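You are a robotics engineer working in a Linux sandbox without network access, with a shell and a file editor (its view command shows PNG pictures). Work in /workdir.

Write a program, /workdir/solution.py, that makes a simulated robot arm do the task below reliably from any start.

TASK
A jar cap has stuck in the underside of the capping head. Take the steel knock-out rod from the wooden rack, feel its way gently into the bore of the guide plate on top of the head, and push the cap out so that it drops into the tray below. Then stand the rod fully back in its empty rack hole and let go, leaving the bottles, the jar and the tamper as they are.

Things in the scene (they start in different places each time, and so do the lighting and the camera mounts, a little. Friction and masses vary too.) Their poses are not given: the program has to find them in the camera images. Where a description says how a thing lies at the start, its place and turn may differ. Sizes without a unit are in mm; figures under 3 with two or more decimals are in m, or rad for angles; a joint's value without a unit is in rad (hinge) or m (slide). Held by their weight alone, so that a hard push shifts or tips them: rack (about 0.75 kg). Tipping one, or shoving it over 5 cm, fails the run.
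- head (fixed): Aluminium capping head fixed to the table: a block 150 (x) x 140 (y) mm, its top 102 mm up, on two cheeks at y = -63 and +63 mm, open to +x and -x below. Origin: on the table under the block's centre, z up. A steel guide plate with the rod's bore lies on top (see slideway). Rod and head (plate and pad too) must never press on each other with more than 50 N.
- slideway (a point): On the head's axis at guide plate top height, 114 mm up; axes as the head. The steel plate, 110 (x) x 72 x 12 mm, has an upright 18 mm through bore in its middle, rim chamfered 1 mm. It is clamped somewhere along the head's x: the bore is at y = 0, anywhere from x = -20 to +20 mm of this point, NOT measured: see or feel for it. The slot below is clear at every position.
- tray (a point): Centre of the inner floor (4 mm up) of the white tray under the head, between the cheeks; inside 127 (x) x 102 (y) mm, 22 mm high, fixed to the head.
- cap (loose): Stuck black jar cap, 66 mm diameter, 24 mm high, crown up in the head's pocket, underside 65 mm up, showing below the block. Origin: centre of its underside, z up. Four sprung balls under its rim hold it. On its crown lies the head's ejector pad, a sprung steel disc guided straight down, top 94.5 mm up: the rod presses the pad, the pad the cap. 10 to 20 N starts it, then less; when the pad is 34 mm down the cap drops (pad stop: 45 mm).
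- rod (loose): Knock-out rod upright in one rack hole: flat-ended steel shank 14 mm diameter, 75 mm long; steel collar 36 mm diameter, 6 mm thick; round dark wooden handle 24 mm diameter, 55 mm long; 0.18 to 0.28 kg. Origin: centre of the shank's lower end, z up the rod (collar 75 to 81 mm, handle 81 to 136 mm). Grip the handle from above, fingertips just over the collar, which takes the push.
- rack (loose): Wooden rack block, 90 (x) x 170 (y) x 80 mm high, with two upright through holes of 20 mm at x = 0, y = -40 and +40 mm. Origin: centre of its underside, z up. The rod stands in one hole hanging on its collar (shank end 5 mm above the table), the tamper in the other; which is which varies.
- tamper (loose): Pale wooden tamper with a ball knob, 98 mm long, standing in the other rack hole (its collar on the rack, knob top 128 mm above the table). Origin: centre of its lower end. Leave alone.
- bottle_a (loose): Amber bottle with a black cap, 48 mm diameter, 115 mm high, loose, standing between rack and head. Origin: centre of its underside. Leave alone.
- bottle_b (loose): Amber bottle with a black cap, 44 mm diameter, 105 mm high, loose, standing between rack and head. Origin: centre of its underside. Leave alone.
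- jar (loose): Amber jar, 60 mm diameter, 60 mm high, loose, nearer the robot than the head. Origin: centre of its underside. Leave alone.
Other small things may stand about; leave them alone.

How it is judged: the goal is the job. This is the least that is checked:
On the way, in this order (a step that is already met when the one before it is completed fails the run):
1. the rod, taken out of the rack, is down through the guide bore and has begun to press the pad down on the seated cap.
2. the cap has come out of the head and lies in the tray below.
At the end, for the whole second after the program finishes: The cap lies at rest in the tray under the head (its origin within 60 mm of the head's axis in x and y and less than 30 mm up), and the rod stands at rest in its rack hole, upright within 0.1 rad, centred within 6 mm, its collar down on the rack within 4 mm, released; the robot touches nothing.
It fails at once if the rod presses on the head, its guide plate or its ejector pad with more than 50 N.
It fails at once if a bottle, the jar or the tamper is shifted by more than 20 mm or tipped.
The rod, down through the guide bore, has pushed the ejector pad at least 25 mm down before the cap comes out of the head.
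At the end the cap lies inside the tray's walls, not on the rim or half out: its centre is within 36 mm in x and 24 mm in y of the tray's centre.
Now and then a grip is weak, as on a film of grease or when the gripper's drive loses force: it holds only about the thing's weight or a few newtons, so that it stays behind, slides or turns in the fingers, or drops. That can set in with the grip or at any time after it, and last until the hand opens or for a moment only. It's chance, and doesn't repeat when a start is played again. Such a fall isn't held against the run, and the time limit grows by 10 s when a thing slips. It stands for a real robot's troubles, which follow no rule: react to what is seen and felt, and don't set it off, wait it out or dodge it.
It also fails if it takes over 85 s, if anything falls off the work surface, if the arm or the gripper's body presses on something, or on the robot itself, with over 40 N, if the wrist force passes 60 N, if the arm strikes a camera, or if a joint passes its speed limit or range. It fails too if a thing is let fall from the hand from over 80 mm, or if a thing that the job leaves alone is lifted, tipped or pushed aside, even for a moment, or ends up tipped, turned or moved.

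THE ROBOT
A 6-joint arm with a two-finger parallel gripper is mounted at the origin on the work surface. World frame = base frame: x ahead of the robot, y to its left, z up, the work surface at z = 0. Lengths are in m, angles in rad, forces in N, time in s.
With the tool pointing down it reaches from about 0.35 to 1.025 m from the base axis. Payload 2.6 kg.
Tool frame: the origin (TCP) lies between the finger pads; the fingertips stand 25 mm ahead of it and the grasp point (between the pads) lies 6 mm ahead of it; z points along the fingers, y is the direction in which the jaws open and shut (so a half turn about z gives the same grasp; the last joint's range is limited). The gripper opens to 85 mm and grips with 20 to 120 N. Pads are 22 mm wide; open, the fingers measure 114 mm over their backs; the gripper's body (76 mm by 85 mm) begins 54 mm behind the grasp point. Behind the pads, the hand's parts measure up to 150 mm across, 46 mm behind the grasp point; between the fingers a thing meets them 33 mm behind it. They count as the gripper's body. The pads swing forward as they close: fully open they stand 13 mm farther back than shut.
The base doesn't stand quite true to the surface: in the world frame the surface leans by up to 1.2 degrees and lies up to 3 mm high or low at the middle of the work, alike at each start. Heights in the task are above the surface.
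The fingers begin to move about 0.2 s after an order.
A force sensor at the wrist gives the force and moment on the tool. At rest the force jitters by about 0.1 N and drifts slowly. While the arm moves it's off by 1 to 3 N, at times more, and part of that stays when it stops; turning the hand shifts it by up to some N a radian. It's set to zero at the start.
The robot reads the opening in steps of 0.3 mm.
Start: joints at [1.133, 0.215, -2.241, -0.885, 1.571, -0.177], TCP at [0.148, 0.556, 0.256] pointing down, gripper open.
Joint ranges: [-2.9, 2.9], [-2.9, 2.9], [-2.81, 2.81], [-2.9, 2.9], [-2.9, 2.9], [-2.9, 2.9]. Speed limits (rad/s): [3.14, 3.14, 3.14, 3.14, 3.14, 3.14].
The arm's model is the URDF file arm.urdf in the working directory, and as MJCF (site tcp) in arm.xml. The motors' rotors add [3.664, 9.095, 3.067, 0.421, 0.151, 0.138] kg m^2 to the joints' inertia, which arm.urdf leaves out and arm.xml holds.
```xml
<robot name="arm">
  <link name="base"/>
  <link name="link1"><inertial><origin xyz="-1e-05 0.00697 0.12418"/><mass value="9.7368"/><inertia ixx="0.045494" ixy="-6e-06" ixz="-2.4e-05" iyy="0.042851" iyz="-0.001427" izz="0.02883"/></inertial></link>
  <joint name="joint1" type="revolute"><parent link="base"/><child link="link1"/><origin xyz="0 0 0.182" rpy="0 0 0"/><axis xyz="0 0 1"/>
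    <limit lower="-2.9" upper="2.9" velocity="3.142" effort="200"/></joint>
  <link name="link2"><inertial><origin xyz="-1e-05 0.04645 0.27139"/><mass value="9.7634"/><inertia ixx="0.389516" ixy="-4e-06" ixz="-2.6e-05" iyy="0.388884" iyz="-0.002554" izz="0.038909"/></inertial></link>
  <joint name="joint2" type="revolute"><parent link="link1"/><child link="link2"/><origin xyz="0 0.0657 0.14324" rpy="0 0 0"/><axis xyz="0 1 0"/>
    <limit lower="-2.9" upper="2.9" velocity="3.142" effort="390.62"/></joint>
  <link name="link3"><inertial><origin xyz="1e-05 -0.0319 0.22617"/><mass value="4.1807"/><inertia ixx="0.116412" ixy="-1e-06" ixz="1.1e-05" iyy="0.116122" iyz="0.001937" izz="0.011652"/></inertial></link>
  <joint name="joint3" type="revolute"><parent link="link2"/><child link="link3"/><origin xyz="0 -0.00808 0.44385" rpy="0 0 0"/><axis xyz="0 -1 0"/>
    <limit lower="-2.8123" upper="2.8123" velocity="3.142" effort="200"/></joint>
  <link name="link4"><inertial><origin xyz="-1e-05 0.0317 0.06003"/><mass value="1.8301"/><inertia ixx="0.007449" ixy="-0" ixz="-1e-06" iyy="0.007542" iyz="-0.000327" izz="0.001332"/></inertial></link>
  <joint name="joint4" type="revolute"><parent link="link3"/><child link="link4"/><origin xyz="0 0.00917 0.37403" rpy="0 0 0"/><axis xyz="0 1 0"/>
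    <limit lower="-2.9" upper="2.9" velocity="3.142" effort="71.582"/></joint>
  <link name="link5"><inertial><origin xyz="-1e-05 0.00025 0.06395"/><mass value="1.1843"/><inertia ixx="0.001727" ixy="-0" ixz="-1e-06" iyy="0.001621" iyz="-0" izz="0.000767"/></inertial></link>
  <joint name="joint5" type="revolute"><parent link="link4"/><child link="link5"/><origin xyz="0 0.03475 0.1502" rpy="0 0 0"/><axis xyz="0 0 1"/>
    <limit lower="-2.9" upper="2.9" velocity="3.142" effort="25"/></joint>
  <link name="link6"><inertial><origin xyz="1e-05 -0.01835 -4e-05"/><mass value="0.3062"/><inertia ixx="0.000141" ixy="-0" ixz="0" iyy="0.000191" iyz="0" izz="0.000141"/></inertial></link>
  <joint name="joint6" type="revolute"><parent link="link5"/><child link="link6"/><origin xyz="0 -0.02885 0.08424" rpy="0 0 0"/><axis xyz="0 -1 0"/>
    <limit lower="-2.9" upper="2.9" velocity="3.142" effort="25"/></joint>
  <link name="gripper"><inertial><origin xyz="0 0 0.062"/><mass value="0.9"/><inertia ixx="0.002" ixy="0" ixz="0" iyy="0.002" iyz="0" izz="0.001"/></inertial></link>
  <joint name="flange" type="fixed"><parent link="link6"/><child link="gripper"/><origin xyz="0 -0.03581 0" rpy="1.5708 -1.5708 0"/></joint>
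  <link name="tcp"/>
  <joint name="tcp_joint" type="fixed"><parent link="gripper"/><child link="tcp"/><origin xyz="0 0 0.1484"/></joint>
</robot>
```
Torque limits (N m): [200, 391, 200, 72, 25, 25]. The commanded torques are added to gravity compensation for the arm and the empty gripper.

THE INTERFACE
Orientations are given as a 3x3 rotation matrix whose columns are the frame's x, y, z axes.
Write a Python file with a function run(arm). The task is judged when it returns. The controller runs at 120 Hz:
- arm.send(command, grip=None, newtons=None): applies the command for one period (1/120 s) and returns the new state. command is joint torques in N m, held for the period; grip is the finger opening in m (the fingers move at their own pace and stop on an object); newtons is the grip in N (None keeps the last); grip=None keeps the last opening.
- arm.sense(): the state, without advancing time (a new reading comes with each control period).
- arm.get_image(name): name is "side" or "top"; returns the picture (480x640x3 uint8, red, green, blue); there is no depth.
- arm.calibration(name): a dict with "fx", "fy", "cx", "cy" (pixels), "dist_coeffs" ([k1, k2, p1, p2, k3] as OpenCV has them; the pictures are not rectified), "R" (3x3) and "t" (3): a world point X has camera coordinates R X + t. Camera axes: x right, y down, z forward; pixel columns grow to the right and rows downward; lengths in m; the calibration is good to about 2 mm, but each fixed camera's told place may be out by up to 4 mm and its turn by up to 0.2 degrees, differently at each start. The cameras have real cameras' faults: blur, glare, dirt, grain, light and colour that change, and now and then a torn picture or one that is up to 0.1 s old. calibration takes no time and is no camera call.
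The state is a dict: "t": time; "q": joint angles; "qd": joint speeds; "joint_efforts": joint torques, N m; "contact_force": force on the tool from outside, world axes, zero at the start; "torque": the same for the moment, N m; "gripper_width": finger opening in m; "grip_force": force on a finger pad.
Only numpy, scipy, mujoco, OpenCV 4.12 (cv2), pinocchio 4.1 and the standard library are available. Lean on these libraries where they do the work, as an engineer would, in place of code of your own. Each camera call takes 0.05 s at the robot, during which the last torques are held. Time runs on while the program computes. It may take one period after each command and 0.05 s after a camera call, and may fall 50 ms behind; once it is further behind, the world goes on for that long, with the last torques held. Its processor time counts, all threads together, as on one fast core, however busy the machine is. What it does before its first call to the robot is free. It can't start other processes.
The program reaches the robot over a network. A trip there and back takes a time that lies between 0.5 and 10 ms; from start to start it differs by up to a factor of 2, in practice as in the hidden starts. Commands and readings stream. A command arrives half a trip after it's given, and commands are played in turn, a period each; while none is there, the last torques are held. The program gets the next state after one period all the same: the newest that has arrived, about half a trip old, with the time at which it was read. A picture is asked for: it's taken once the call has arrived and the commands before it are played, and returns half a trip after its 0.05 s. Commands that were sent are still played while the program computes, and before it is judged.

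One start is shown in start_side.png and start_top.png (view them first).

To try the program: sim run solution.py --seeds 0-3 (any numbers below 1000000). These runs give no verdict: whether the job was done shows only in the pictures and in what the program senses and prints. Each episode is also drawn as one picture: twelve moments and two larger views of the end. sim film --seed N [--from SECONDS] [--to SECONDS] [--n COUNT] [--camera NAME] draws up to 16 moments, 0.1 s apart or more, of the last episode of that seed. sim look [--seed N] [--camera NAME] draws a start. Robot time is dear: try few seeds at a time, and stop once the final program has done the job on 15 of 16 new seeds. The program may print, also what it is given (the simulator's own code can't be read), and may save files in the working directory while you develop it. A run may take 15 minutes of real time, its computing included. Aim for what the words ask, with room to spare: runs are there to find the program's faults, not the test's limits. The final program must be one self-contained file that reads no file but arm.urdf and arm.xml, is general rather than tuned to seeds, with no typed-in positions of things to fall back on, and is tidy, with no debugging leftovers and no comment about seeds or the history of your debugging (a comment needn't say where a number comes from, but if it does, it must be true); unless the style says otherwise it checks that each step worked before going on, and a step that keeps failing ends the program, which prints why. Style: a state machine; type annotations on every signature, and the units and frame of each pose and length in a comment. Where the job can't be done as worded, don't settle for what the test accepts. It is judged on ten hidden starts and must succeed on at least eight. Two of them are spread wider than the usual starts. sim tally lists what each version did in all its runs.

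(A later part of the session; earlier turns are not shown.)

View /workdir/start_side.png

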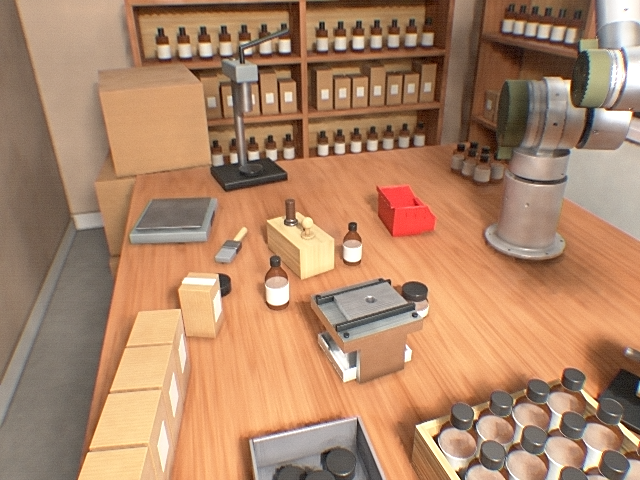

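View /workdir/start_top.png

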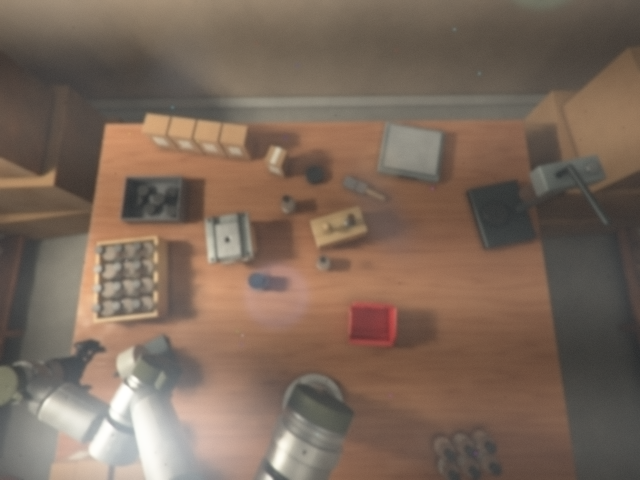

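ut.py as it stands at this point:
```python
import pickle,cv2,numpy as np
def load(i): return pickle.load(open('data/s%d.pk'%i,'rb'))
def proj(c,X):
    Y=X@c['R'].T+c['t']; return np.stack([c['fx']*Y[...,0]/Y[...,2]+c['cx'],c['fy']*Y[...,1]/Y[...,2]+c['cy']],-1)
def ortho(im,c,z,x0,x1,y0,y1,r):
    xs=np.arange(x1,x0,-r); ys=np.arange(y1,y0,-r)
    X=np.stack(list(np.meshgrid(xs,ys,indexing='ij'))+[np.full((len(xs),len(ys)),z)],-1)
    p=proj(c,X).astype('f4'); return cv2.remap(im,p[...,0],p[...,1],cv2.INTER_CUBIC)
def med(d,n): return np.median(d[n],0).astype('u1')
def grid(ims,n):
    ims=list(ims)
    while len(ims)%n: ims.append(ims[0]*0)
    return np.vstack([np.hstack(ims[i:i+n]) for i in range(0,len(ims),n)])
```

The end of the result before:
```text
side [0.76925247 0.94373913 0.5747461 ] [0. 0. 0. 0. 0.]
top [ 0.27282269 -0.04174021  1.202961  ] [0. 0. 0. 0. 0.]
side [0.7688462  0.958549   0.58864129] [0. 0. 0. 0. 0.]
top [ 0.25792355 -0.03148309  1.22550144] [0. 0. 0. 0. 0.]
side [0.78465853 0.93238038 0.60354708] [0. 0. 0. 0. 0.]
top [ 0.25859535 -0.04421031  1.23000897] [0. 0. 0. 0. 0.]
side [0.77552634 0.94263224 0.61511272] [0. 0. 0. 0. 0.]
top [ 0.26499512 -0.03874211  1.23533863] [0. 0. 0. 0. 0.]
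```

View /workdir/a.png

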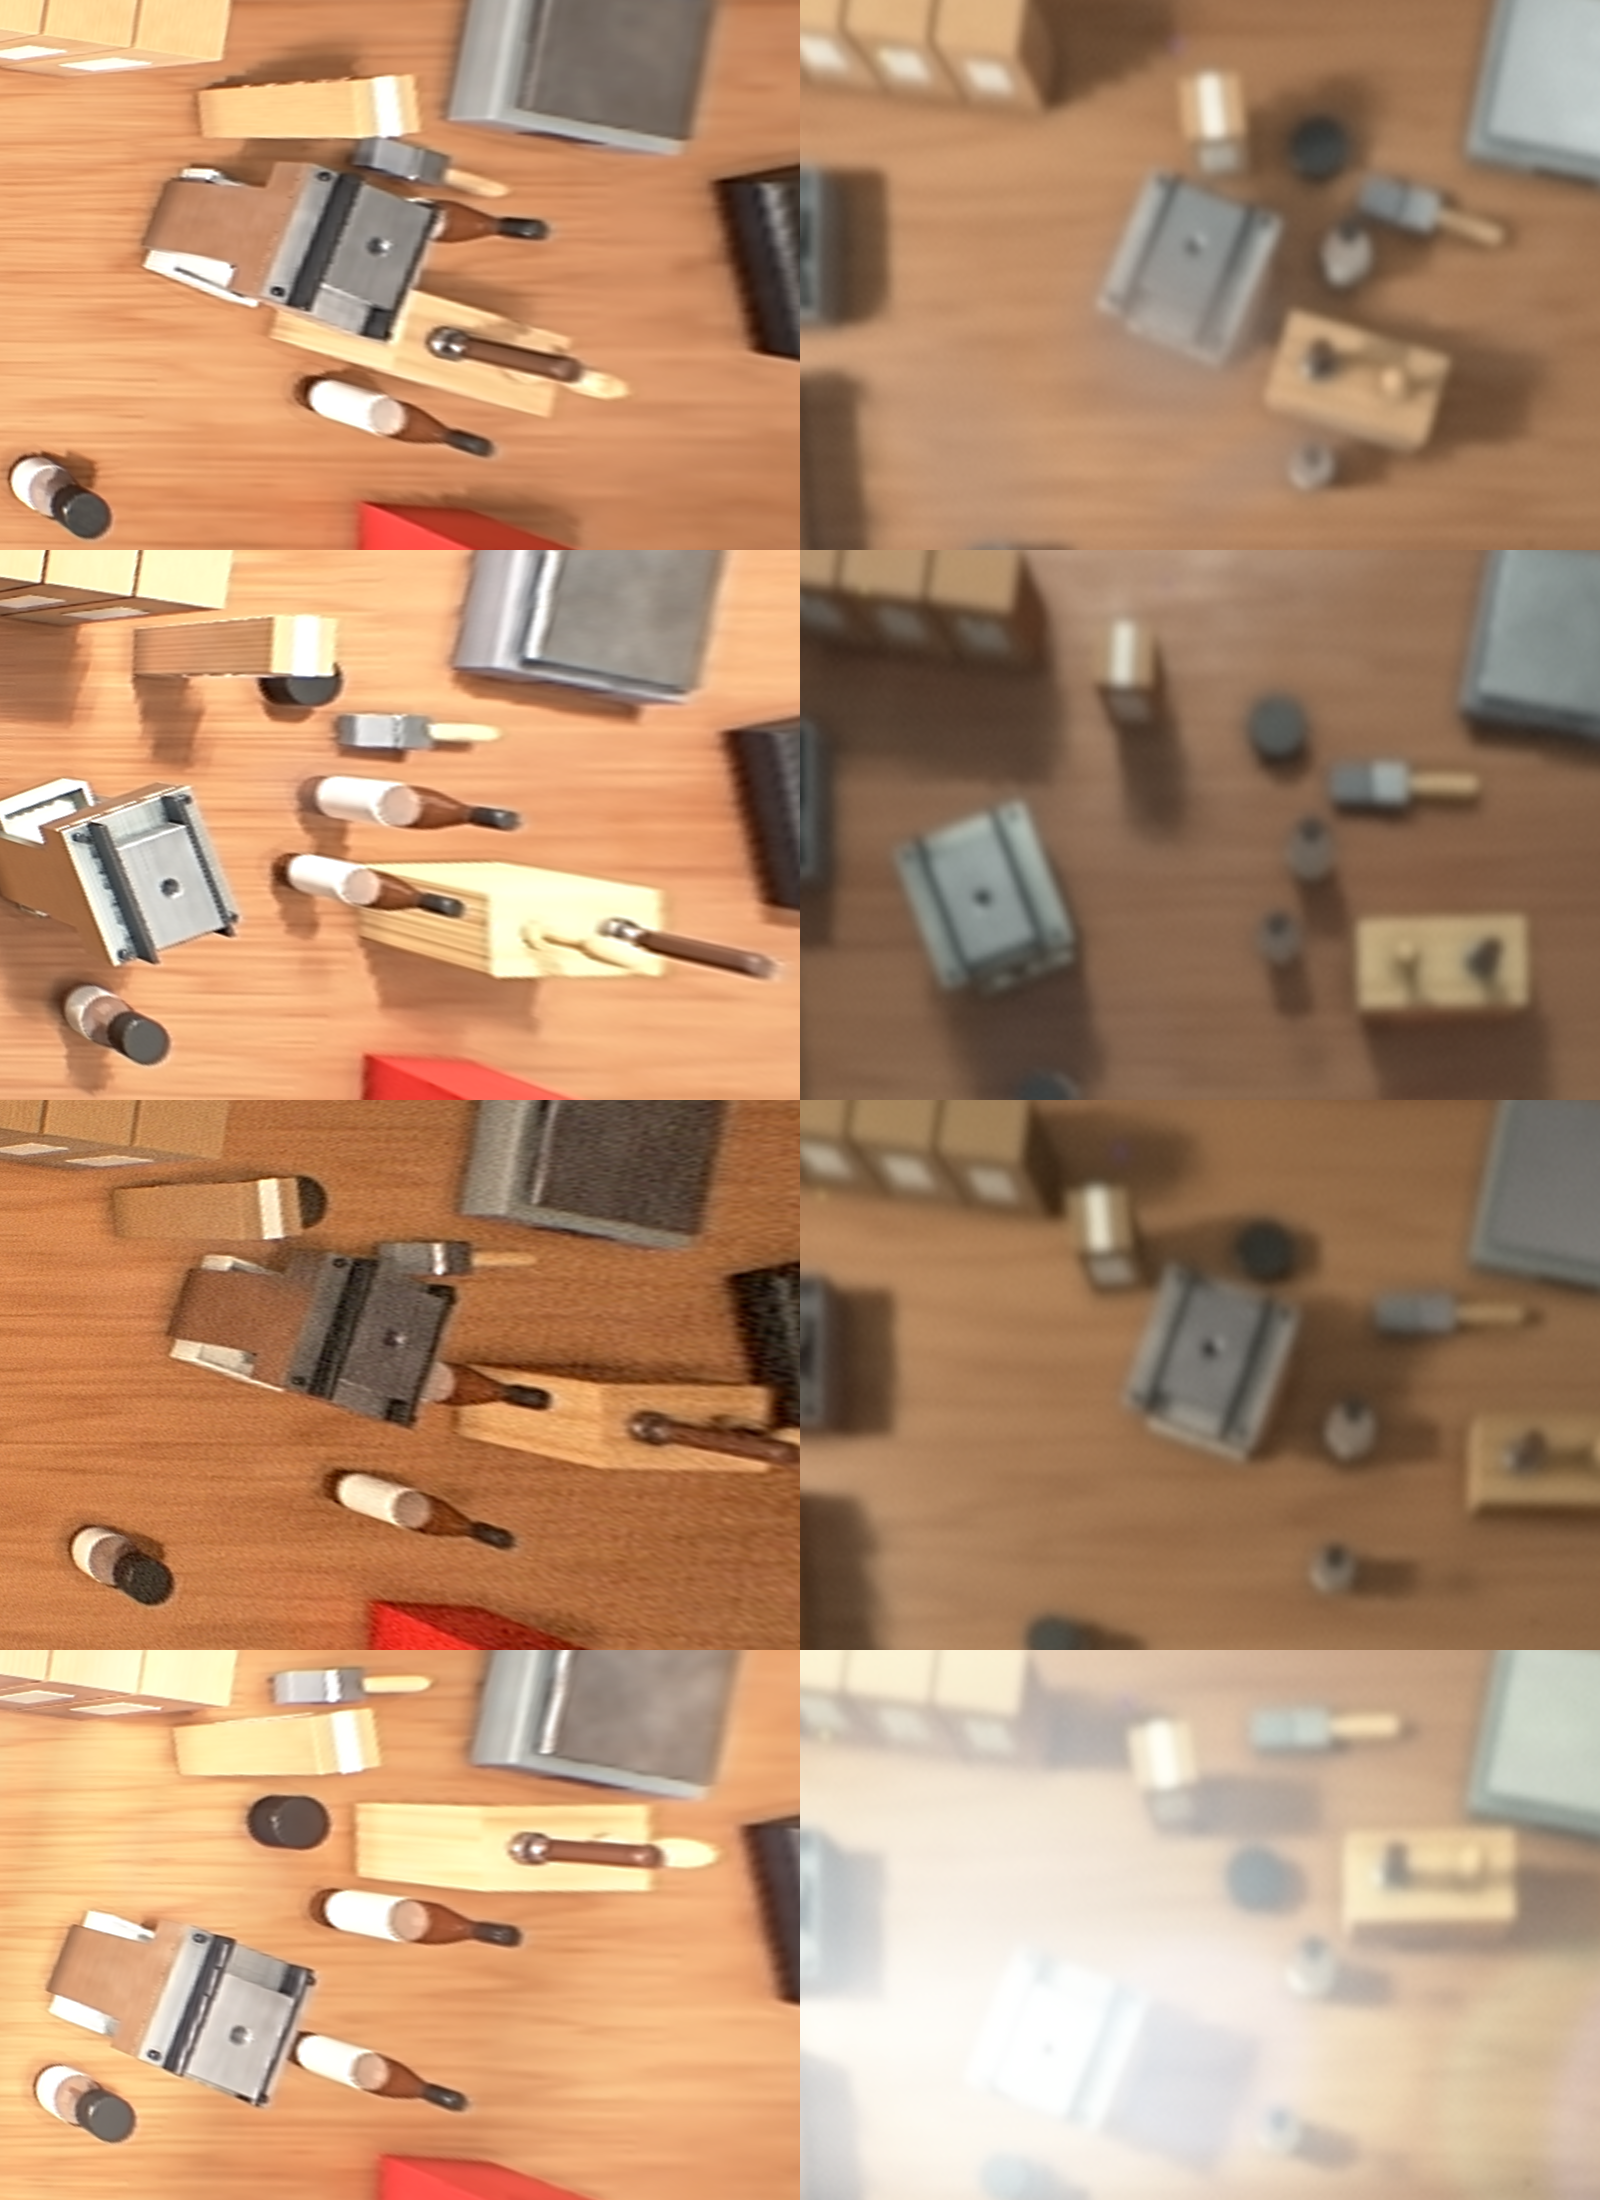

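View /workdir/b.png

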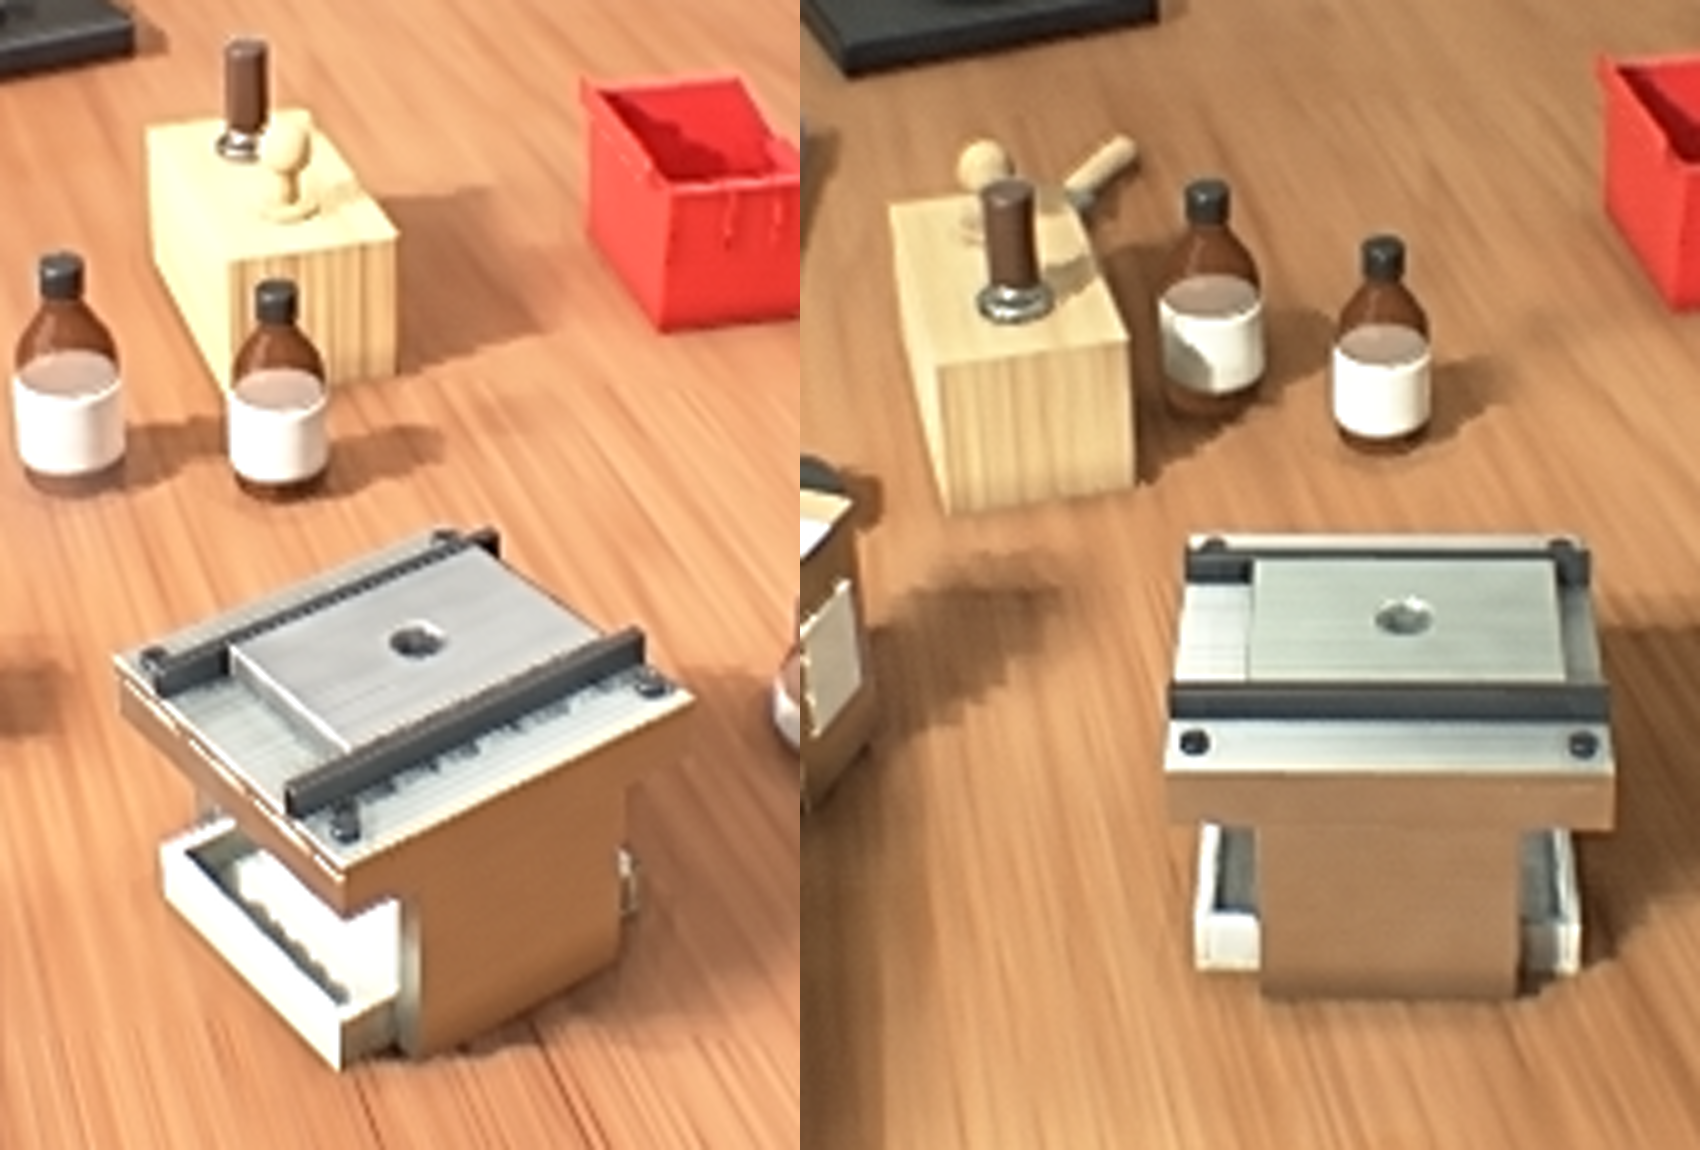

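```bash
cd /workdir; cat > vis.py <<'E'
from __future__ import annotations

from dataclasses import dataclass
from typing import Any, Callable

import cv2
import numpy as np
from scipy.optimize import least_squares

Array = np.ndarray
Part = tuple[Array, float, float]  # convex solid: points (m, object frame), brightness, tint

PLATE_TOP = 0.114
RACK_TOP = 0.080
HOLE_Y = 0.040
BORE_TRAVEL = 0.020
SEARCH_AREA = (0.25, 1.00, -0.60, 0.60)
BLUR = {"side": 0.7, "top": 1.5}
#VIS
def rot_z(angle: float) -> Array:
    """Rotation by `angle` (rad) about z."""
    c, s = np.cos(angle), np.sin(angle)
    return np.array([[c, -s, 0.0], [s, c, 0.0], [0.0, 0.0, 1.0]])


class View:
    """One camera's picture and calibration."""

    def __init__(self, name: str, calibration: dict[str, Any], frames: list[Array]) -> None:
        self.name = name
        self.cal = calibration
        self.centre = -calibration["R"].T @ calibration["t"]  # m, world
        rgb = np.median(np.array(frames), axis=0).astype(np.float32) + 8.0
        red, green, blue = cv2.split(cv2.GaussianBlur(rgb, (0, 0), 0.6))
        total = red + green + blue
        self.light = np.log(total)
        self.tints = {"grey": (blue - red) / total, "yellow": (2 * green - red - blue) / total}

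    def project(self, points: Array) -> Array:
        """Pixels (..., 2) of points (..., 3; m, world)."""
        cal = self.cal
        local = points @ cal["R"].T + cal["t"]
        x, y = local[..., 0] / local[..., 2], local[..., 1] / local[..., 2]
        k1, k2, p1, p2, k3 = cal["dist_coeffs"]
        r2 = x * x + y * y
        radial = 1 + r2 * (k1 + r2 * (k2 + r2 * k3))
        u = x * radial + 2 * p1 * x * y + p2 * (r2 + 2 * x * x)
        v = y * radial + 2 * p2 * x * y + p1 * (r2 + 2 * y * y)
        return np.stack([cal["fx"] * u + cal["cx"], cal["fy"] * v + cal["cy"]], axis=-1)

    def on_plane(self, pixel: Array, height: float) -> Array:
        """The point (m, world) at `height` (m, world z) that is seen at `pixel`."""
        cal = self.cal
        matrix = np.array([[cal["fx"], 0, cal["cx"]], [0, cal["fy"], cal["cy"]], [0, 0, 1.0]])
        ideal = cv2.undistortPoints(np.reshape(pixel, (1, 1, 2)), matrix, cal["dist_coeffs"])
        ray = cal["R"].T @ np.append(ideal.ravel(), 1.0)
        return self.centre + ray * (height - self.centre[2]) / ray[2]

    def sample(self, channel: Array, points: Array) -> Array:
        """`channel` looked up at a grid of points (rows, columns, 3; m, world)."""
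        pixels = self.project(points).astype(np.float32)
        return cv2.remap(channel, pixels, None, cv2.INTER_LINEAR, borderMode=cv2.BORDER_REPLICATE)


def box(x: float, y: float, dx: float, dy: float, low: float, high: float) -> Array:
    """Corners of a dx by dy box centred at x, y, from z = low to high (all m, object frame)."""
    return np.array([[x + i * dx / 2, y + j * dy / 2, z]
                     for i in (-1, 1) for j in (-1, 1) for z in (low, high)])


def cylinder(x: float, y: float, radius: float, low: float, high: float) -> Array:
    """Rim points of an upright cylinder at x, y, from z = low to high (all m, object frame)."""
    return np.array([[x + radius * np.cos(a), y + radius * np.sin(a), z]
                     for a in np.arange(12) * np.pi / 6 for z in (low, high)])


@dataclass(frozen=True)
class Model:
    """What a thing looks like. Its frame lies on the table, z up; lengths in m."""
    tint: str            # the colour channel that sets it off from the table
    height: float        # of the plane in which it is searched for
    period: float        # rad of yaw after which it looks the same
    flat: list[Part]     # its upper face alone
    solid: list[Part]    # all of it, in painting order


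def head_model() -> Model:
    """The block's top, the two dark rails beside the guide plate, and the four screws."""
    block = [(box(0, 0, 0.150, 0.140, 0.102, 0.102), 0.5, 1.0)]
    screws = [(cylinder(x, y, 0.005, 0.102, 0.105), -1.0, 1.0)
              for x in (-0.066, 0.066) for y in (-0.058, 0.058)]
    rails = [(box(0, y, 0.150, 0.008, 0.102, PLATE_TOP), -1.0, 1.0) for y in (-0.040, 0.040)]
    plate = [(box(0, 0, 0.110, 0.072, PLATE_TOP, PLATE_TOP), 0.4, 1.0)]
    parts = block + screws + rails + plate
    return Model("grey", PLATE_TOP, np.pi, parts, parts)


def rack_model() -> Model:
    """The rack with the rod standing in it; the frame's origin is under the rod."""
    face = (box(0, -HOLE_Y, 0.090, 0.170, RACK_TOP, RACK_TOP), 0.4, 1.0)
    body = (box(0, -HOLE_Y, 0.090, 0.170, 0.0, RACK_TOP), 0.2, 0.9)
    collar = (cylinder(0, 0, 0.018, RACK_TOP, RACK_TOP + 0.006), -0.4, 0.2)
    handle = (cylinder(0, 0, 0.012, RACK_TOP + 0.006, RACK_TOP + 0.061), -1.0, -0.2)
    knob = (cylinder(0, -2 * HOLE_Y, 0.011, 0.108, 0.124), 0.4, 0.9)
    return Model("yellow", RACK_TOP, 2 * np.pi, [face, collar], [body, face, collar, handle, knob])


def paint(outlines: list[Array], parts: list[Part], size: Array, blur: float) -> Array:
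    """A (brightness, tint) template of `size` (columns, rows) from the parts' pixels."""
    fine = 3
    canvas = np.zeros((size[1] * fine, size[0] * fine, 2), np.float32)
    for outline, (_, light, tint) in zip(outlines, parts):
        corners = np.round(((outline + 0.5) * fine - 0.5) * 16).astype(np.int32)
        cv2.fillConvexPoly(canvas, cv2.convexHull(corners), (light, tint), shift=4)
    small = cv2.resize(canvas, (int(size[0]), int(size[1])), interpolation=cv2.INTER_AREA)
    return cv2.GaussianBlur(small, (0, 0), blur)


def correlate(light: Array, tint: Array, template: Array) -> Array:
    """Mean normalised correlation of both channels with the template, at every shift."""
    return sum(cv2.matchTemplate(image, np.ascontiguousarray(template[..., i]), cv2.TM_CCOEFF_NORMED)
               for i, image in enumerate((light, tint))) / 2


def peak(scores: Array) -> tuple[Array, float]:
    """Sub-pixel (column, row) and value of the highest score."""
    row, col = np.unravel_index(np.argmax(scores), scores.shape)
    place = np.array([col, row], float)
    for axis, (line, i) in enumerate(((scores[row], col), (scores[:, col], row))):
        if 0 < i < len(line) - 1:
            bend = 2 * line[i] - line[i - 1] - line[i + 1]
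            place[axis] += (line[i + 1] - line[i - 1]) / (2 * bend + 1e-9)
    return place, float(scores[row, col])


def plane_grid(origin: Array, yaw: float, xs: Array, ys: Array) -> Array:
    """Level grid (m, world) about `origin` (m, world), turned by yaw; x runs along its rows."""
    x, y = np.meshgrid(xs, ys)
    return origin + np.stack([x, y, np.zeros_like(x)], axis=-1) @ rot_z(yaw).T


def candidates(views: list[View], model: Model, count: int) -> list[tuple[Array, float]]:
    """Likely origins (m, world) and yaws (rad) of the model, over the whole work area."""
    cell, half = 0.005, 30  # m per cell; template half size in cells
    x0, x1, y0, y1 = SEARCH_AREA
    xs = np.arange(x0 - half * cell, x1 + half * cell, cell)
    ys = np.arange(y0 - half * cell, y1 + half * cell, cell)
    grid = plane_grid(np.array([0, 0, model.height]), 0.0, xs, ys)
    maps = [(v.sample(v.light, grid), v.sample(v.tints[model.tint], grid)) for v in views]
    yaws = np.arange(0, model.period, np.radians(10))
    scores = []
    for yaw in yaws:
        outlines = [(points @ rot_z(yaw).T)[:, :2] / cell + half for points, _, _ in model.flat]
        low = np.maximum(np.vstack(outlines).min(axis=0).astype(int) - 3, 0)
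        high = np.minimum(np.vstack(outlines).max(axis=0).astype(int) + 5, 2 * half + 1)
        template = paint([o - low for o in outlines], model.flat, high - low, 0.8)
        window = np.s_[low[1]:low[1] + len(ys) - 2 * half, low[0]:low[0] + len(xs) - 2 * half]
        scores.append(sum(cv2.dilate(correlate(*m, template)[window], np.ones((3, 3))) for m in maps))
    scores = np.array(scores)
    found = []
    for _ in range(count):
        k, row, col = np.unravel_index(np.argmax(scores), scores.shape)
        found.append((np.array([xs[col + half], ys[row + half], 0.0]), float(yaws[k])))
        scores[:, max(row - 6, 0):row + 7, max(col - 6, 0):col + 7] = -np.inf
    return found


def match(view: View, model: Model, origin: Array, yaw: float) -> tuple[Array, float]:
    """Pixel at which the model's axis meets its search plane, and how well the model fits."""
    slack, margin = 7, 4  # pixels
    outlines = [view.project(origin + points @ rot_z(yaw).T) for points, _, _ in model.solid]
    low = np.vstack(outlines).min(axis=0).astype(int) - margin
    size = np.vstack(outlines).max(axis=0).astype(int) + margin + 2 - low
    template = paint([o - low for o in outlines], model.solid, size, BLUR[view.name])
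    window = (int(size[0] + 2 * slack), int(size[1] + 2 * slack))
    middle = tuple(float(c) for c in low + (size - 1) / 2)
    light, tint = (cv2.getRectSubPix(c, window, middle) for c in (view.light, view.tints[model.tint]))
    shift, score = peak(correlate(light, tint, template))
    return view.project(origin + [0, 0, model.height]) + shift - slack, score


def triangulate(views: list[View], pixels: list[Array], weights: list[float], height: float) -> Array:
    """The point (m, world) seen at `pixels`, expected at about `height` (m, world z)."""
    def misfit(point: Array) -> Array:
        rays = [w * (v.project(point) - p) * np.linalg.norm(point - v.centre) / v.cal["fx"]
                for v, p, w in zip(views, pixels, weights)]
        return np.append(np.concatenate(rays), 0.7 * (point[2] - height)) * 1e3
    return least_squares(misfit, views[0].on_plane(pixels[0], height)).x


@dataclass
class Sighting:
    """Where a thing was seen."""
    point: Array         # m, world: its axis in its search plane
    yaw: float           # rad, world
    pixels: list[Array]  # of that point, per view
    scores: list[float]  # correlation with the model, per view


def fit(views: list[View], model: Model, origin: Array, yaws: Array) -> Sighting:
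    """Best fit of the model near `origin` (m, world) among `yaws` (rad)."""
    trials = [[match(v, model, origin, yaw) for v in views] for yaw in yaws]
    best = int(np.argmax([sum(score for _, score in trial) for trial in trials]))
    pixels, scores = map(list, zip(*trials[best]))
    weights = [float(np.clip((s - 0.2) / 0.3, 0.1, 1.0)) for s in scores]
    return Sighting(triangulate(views, pixels, weights, model.height), float(yaws[best]), pixels, scores)


def locate(views: list[View], model: Model) -> Sighting:
    """Find the model anywhere in the work area."""
    rough = [fit(views, model, origin, yaw + np.radians([-6, 0, 6]))
             for origin, yaw in candidates(views, model, 6)]
    if DEBUG: print([np.round(sum(s.scores),2).item() for s in rough],end=' ')
    best = max(rough, key=lambda s: sum(s.scores))
    return fit(views, model, best.point - [0, 0, model.height], best.yaw + np.radians(np.arange(-6, 7)))
DEBUG=True
E
cat > tv.py <<'E'
from ut import *; from vis import *; import time,glob,sys
cv2.setNumThreads(1)
o=[];o2=[]
for i in range(len(glob.glob('data/s*.pk'))):
    d=load(i); t=time.time()
    V=[View(n,d['cal'][n],d[n][:3]) for n in('side','top')]
    for m,oo in((head_model(),o),(rack_model(),o2)):
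        s=locate(V,m)
        print(i,np.round(s.point*1e3,1),round(np.degrees(s.yaw)),np.round(s.scores,2),np.round((V[0].on_plane(s.pixels[0],m.height)-V[1].on_plane(s.pixels[1],m.height))*1e3,1)[:2],round(time.time()-t,2))
        for v,p in zip(V,s.pixels):
            k=3 if v.name=='side' else 4; w=300//k
            c=np.round(p).astype(int)-w//2
            im=cv2.resize(med(d,v.name)[c[1]:c[1]+w,c[0]:c[0]+w,::-1],None,fx=k,fy=k,interpolation=cv2.INTER_CUBIC)
            sh=p-v.project(s.point)
            for pts,_,_ in m.solid:
                q=(v.project(s.point-[0,0,m.height]+pts@rot_z(s.yaw).T)+sh-c+.5)*k-.5
                cv2.polylines(im,[cv2.convexHull(np.round(q).astype('i4'))],True,(0,255,0))
            oo.append(im)
cv2.imwrite('a.png',grid(o[-32:],6));cv2.imwrite('b.png',grid(o2[-32:],6))
E
python tv.py
```

View /workdir/a.png

View /workdir/b.png

```text
[1.39, 1.33, 0.88, 0.96, 0.62, 0.76] 0 [639.   65.2 108.6] 159 [0.75 0.68] [ 8.6 15.2] 0.27
[1.42, 0.99, 0.65, 0.74, 0.66, 0.64] 0 [542.4 -71.4  78.8] 344 [0.66 0.78] [-2.8  6.7] 0.65
[1.54, 1.34, 1.3, 0.94, 0.88, 0.83] 1 [565.6 274.6 110.3] 21 [0.79 0.76] [ 4.3 10. ] 0.28
[1.37, 1.04, 1.35, 0.77, 1.1, 0.85] 1 [ 501.  -239.    83.4] 181 [0.63 0.77] [ -3.5 -13. ] 0.63
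[1.46, 1.1, 1.06, 0.53, 0.77, 0.61] 2 [586.4 125.2 108.2] 170 [0.73 0.73] [ 6.8 16.9] 0.27
[0.68, 0.62, 1.39, 0.63, 0.65, 0.68] 2 [468.9 -87.6  80. ] 351 [0.58 0.82] [ 0.8 -0.3] 0.61
[1.38, 1.12, 0.46, 0.5, 1.2, 0.44] 3 [651.5  42.9 106.2] 161 [0.69 0.7 ] [14.9 19.5] 0.23
[0.73, 0.82, 1.05, 0.39, 0.46, 0.8] 3 [ 557.2 -281.9   79.8] -3 [0.39 0.69] [-0.8  2. ] 0.6
[1.53, 1.1, 0.69, 1.26, 0.56, 1.12] 4 [479.   33.8 107.3] 163 [0.8  0.75] [ 9.8 20.2] 0.27
[1.39, 1.14, 0.99, 1.14, 0.94, 0.98] 4 [ 591.7 -230.5   78.5] 348 [0.62 0.78] [-2.   7.9] 0.59
[1.47, 1.08, 1.29, 0.6, 1.12, 0.63] 5 [573.4  67.5 108.7] 3 [0.73 0.76] [ 4.8 17.7] 0.24
[1.39, 1.35, 0.78, 0.96, 0.88, 0.82] 5 [ 548.4 -324.5   83.2] 179 [0.59 0.8 ] [-10.5  -7.7] 0.55
[1.62, 0.89, 0.83, 1.34, 0.62, 1.29] 6 [499.1 199.2 107.1] 174 [0.81 0.82] [10.1 18.5] 0.22
[1.39, 1.08, 0.94, 0.97, 0.85, 0.67] 6 [ 639.2 -144.6   79.6] 10 [0.63 0.76] [-3.2  3.7] 0.57
[1.6, 1.43, 1.33, 0.86, 0.84, 0.7] 7 [501.1 195.6 110. ] 13 [0.84 0.8 ] [ 4.2 11.3] 0.28
[1.12, 1.51, 0.89, 0.84, 1.11, 0.78] 7 [ 487.7 -208.9   84.2] 349 [0.69 0.82] [ -6.1 -14.3] 0.59
[1.5, 1.4, 0.9, 0.94, 0.67, 1.14] 8 [520.9 151.9 106.7] 13 [0.79 0.74] [ 5.6 23. ] 0.22
[1.34, 0.89, 0.82, 1.07, 0.72, 0.76] 8 [ 606.  -223.9   77.7] 166 [0.6  0.74] [-4.8 13.6] 0.5
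[1.58, 1.05, 1.39, 0.57, 1.17, 0.82] 9 [577.4 200.3 106.8] 168 [0.82 0.78] [12.9 17.4] 0.21
[1.31, 0.88, 0.7, 0.72, 0.79, 1.01] 9 [ 611.6 -230.9   80.5] 174 [0.6  0.73] [ 0.7 -2.7] 0.48
[1.55, 0.84, 1.09, 1.18, 0.59, 0.68] 10 [565.3 148.8 106.4] 164 [0.8  0.77] [ 8.9 21.5] 0.2
[1.61, 1.11, 1.39, 0.96, 1.61, 0.8] 10 [ 528.3 -256.4   78.4] 173 [0.79 0.84] [-2.9  8.9] 0.47
[1.26, 0.89, 0.97, 0.69, 1.01, 0.71] 11 [520.1 194.9 107.9] 158 [0.82 0.51] [12.3 14. ] 0.2
[0.94, 0.98, 0.69, 0.61, 0.52, 0.58] 11 [ 694.3 -217.2   61.1] 179 [0.58 0.43] [ 5.6 71.6] 0.48
[1.49, 0.99, 0.9, 0.81, 1.17, 0.76] 12 [648.1 208.3 109.5] 170 [0.79 0.7 ] [ 1.7 13.4] 0.23
[1.41, 1.02, 1.36, 0.74, 0.87, 0.75] 12 [ 495.5 -134.3   83.7] 12 [0.65 0.77] [-9.2 -9.9] 0.57
[1.59, 1.32, 1.04, 0.96, 1.23, 0.92] 13 [568.7 256.3 108.3] 165 [0.87 0.73] [ 1.  17.4] 0.25
[1.09, 1.41, 0.69, 0.93, 0.69, 0.75] 13 [661.4 -70.2  81.1] 3 [0.77 0.66] [-3.  -2.2] 0.57
[1.44, 1.22, 1.21, 1.07, 0.74, 0.88] 14 [630.6 183.3 108.1] 17 [0.75 0.73] [10.9 13.9] 0.23
[1.14, 1.36, 1.02, 0.82, 1.13, 0.73] 14 [ 599.8 -250.2   82.9] 346 [0.63 0.74] [ -2.4 -11. ] 0.57
[1.57, 1.01, 1.28, 1.05, 1.14, 0.77] 15 [557.4 306.8 107. ] 159 [0.88 0.71] [ 4.2 19.4] 0.24
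[1.48, 1.0, 1.22, 1.37, 0.89, 0.58] 15 [ 500.8 -273.8   82.3] 12 [0.71 0.78] [-7.8 -4.5] 0.5
```

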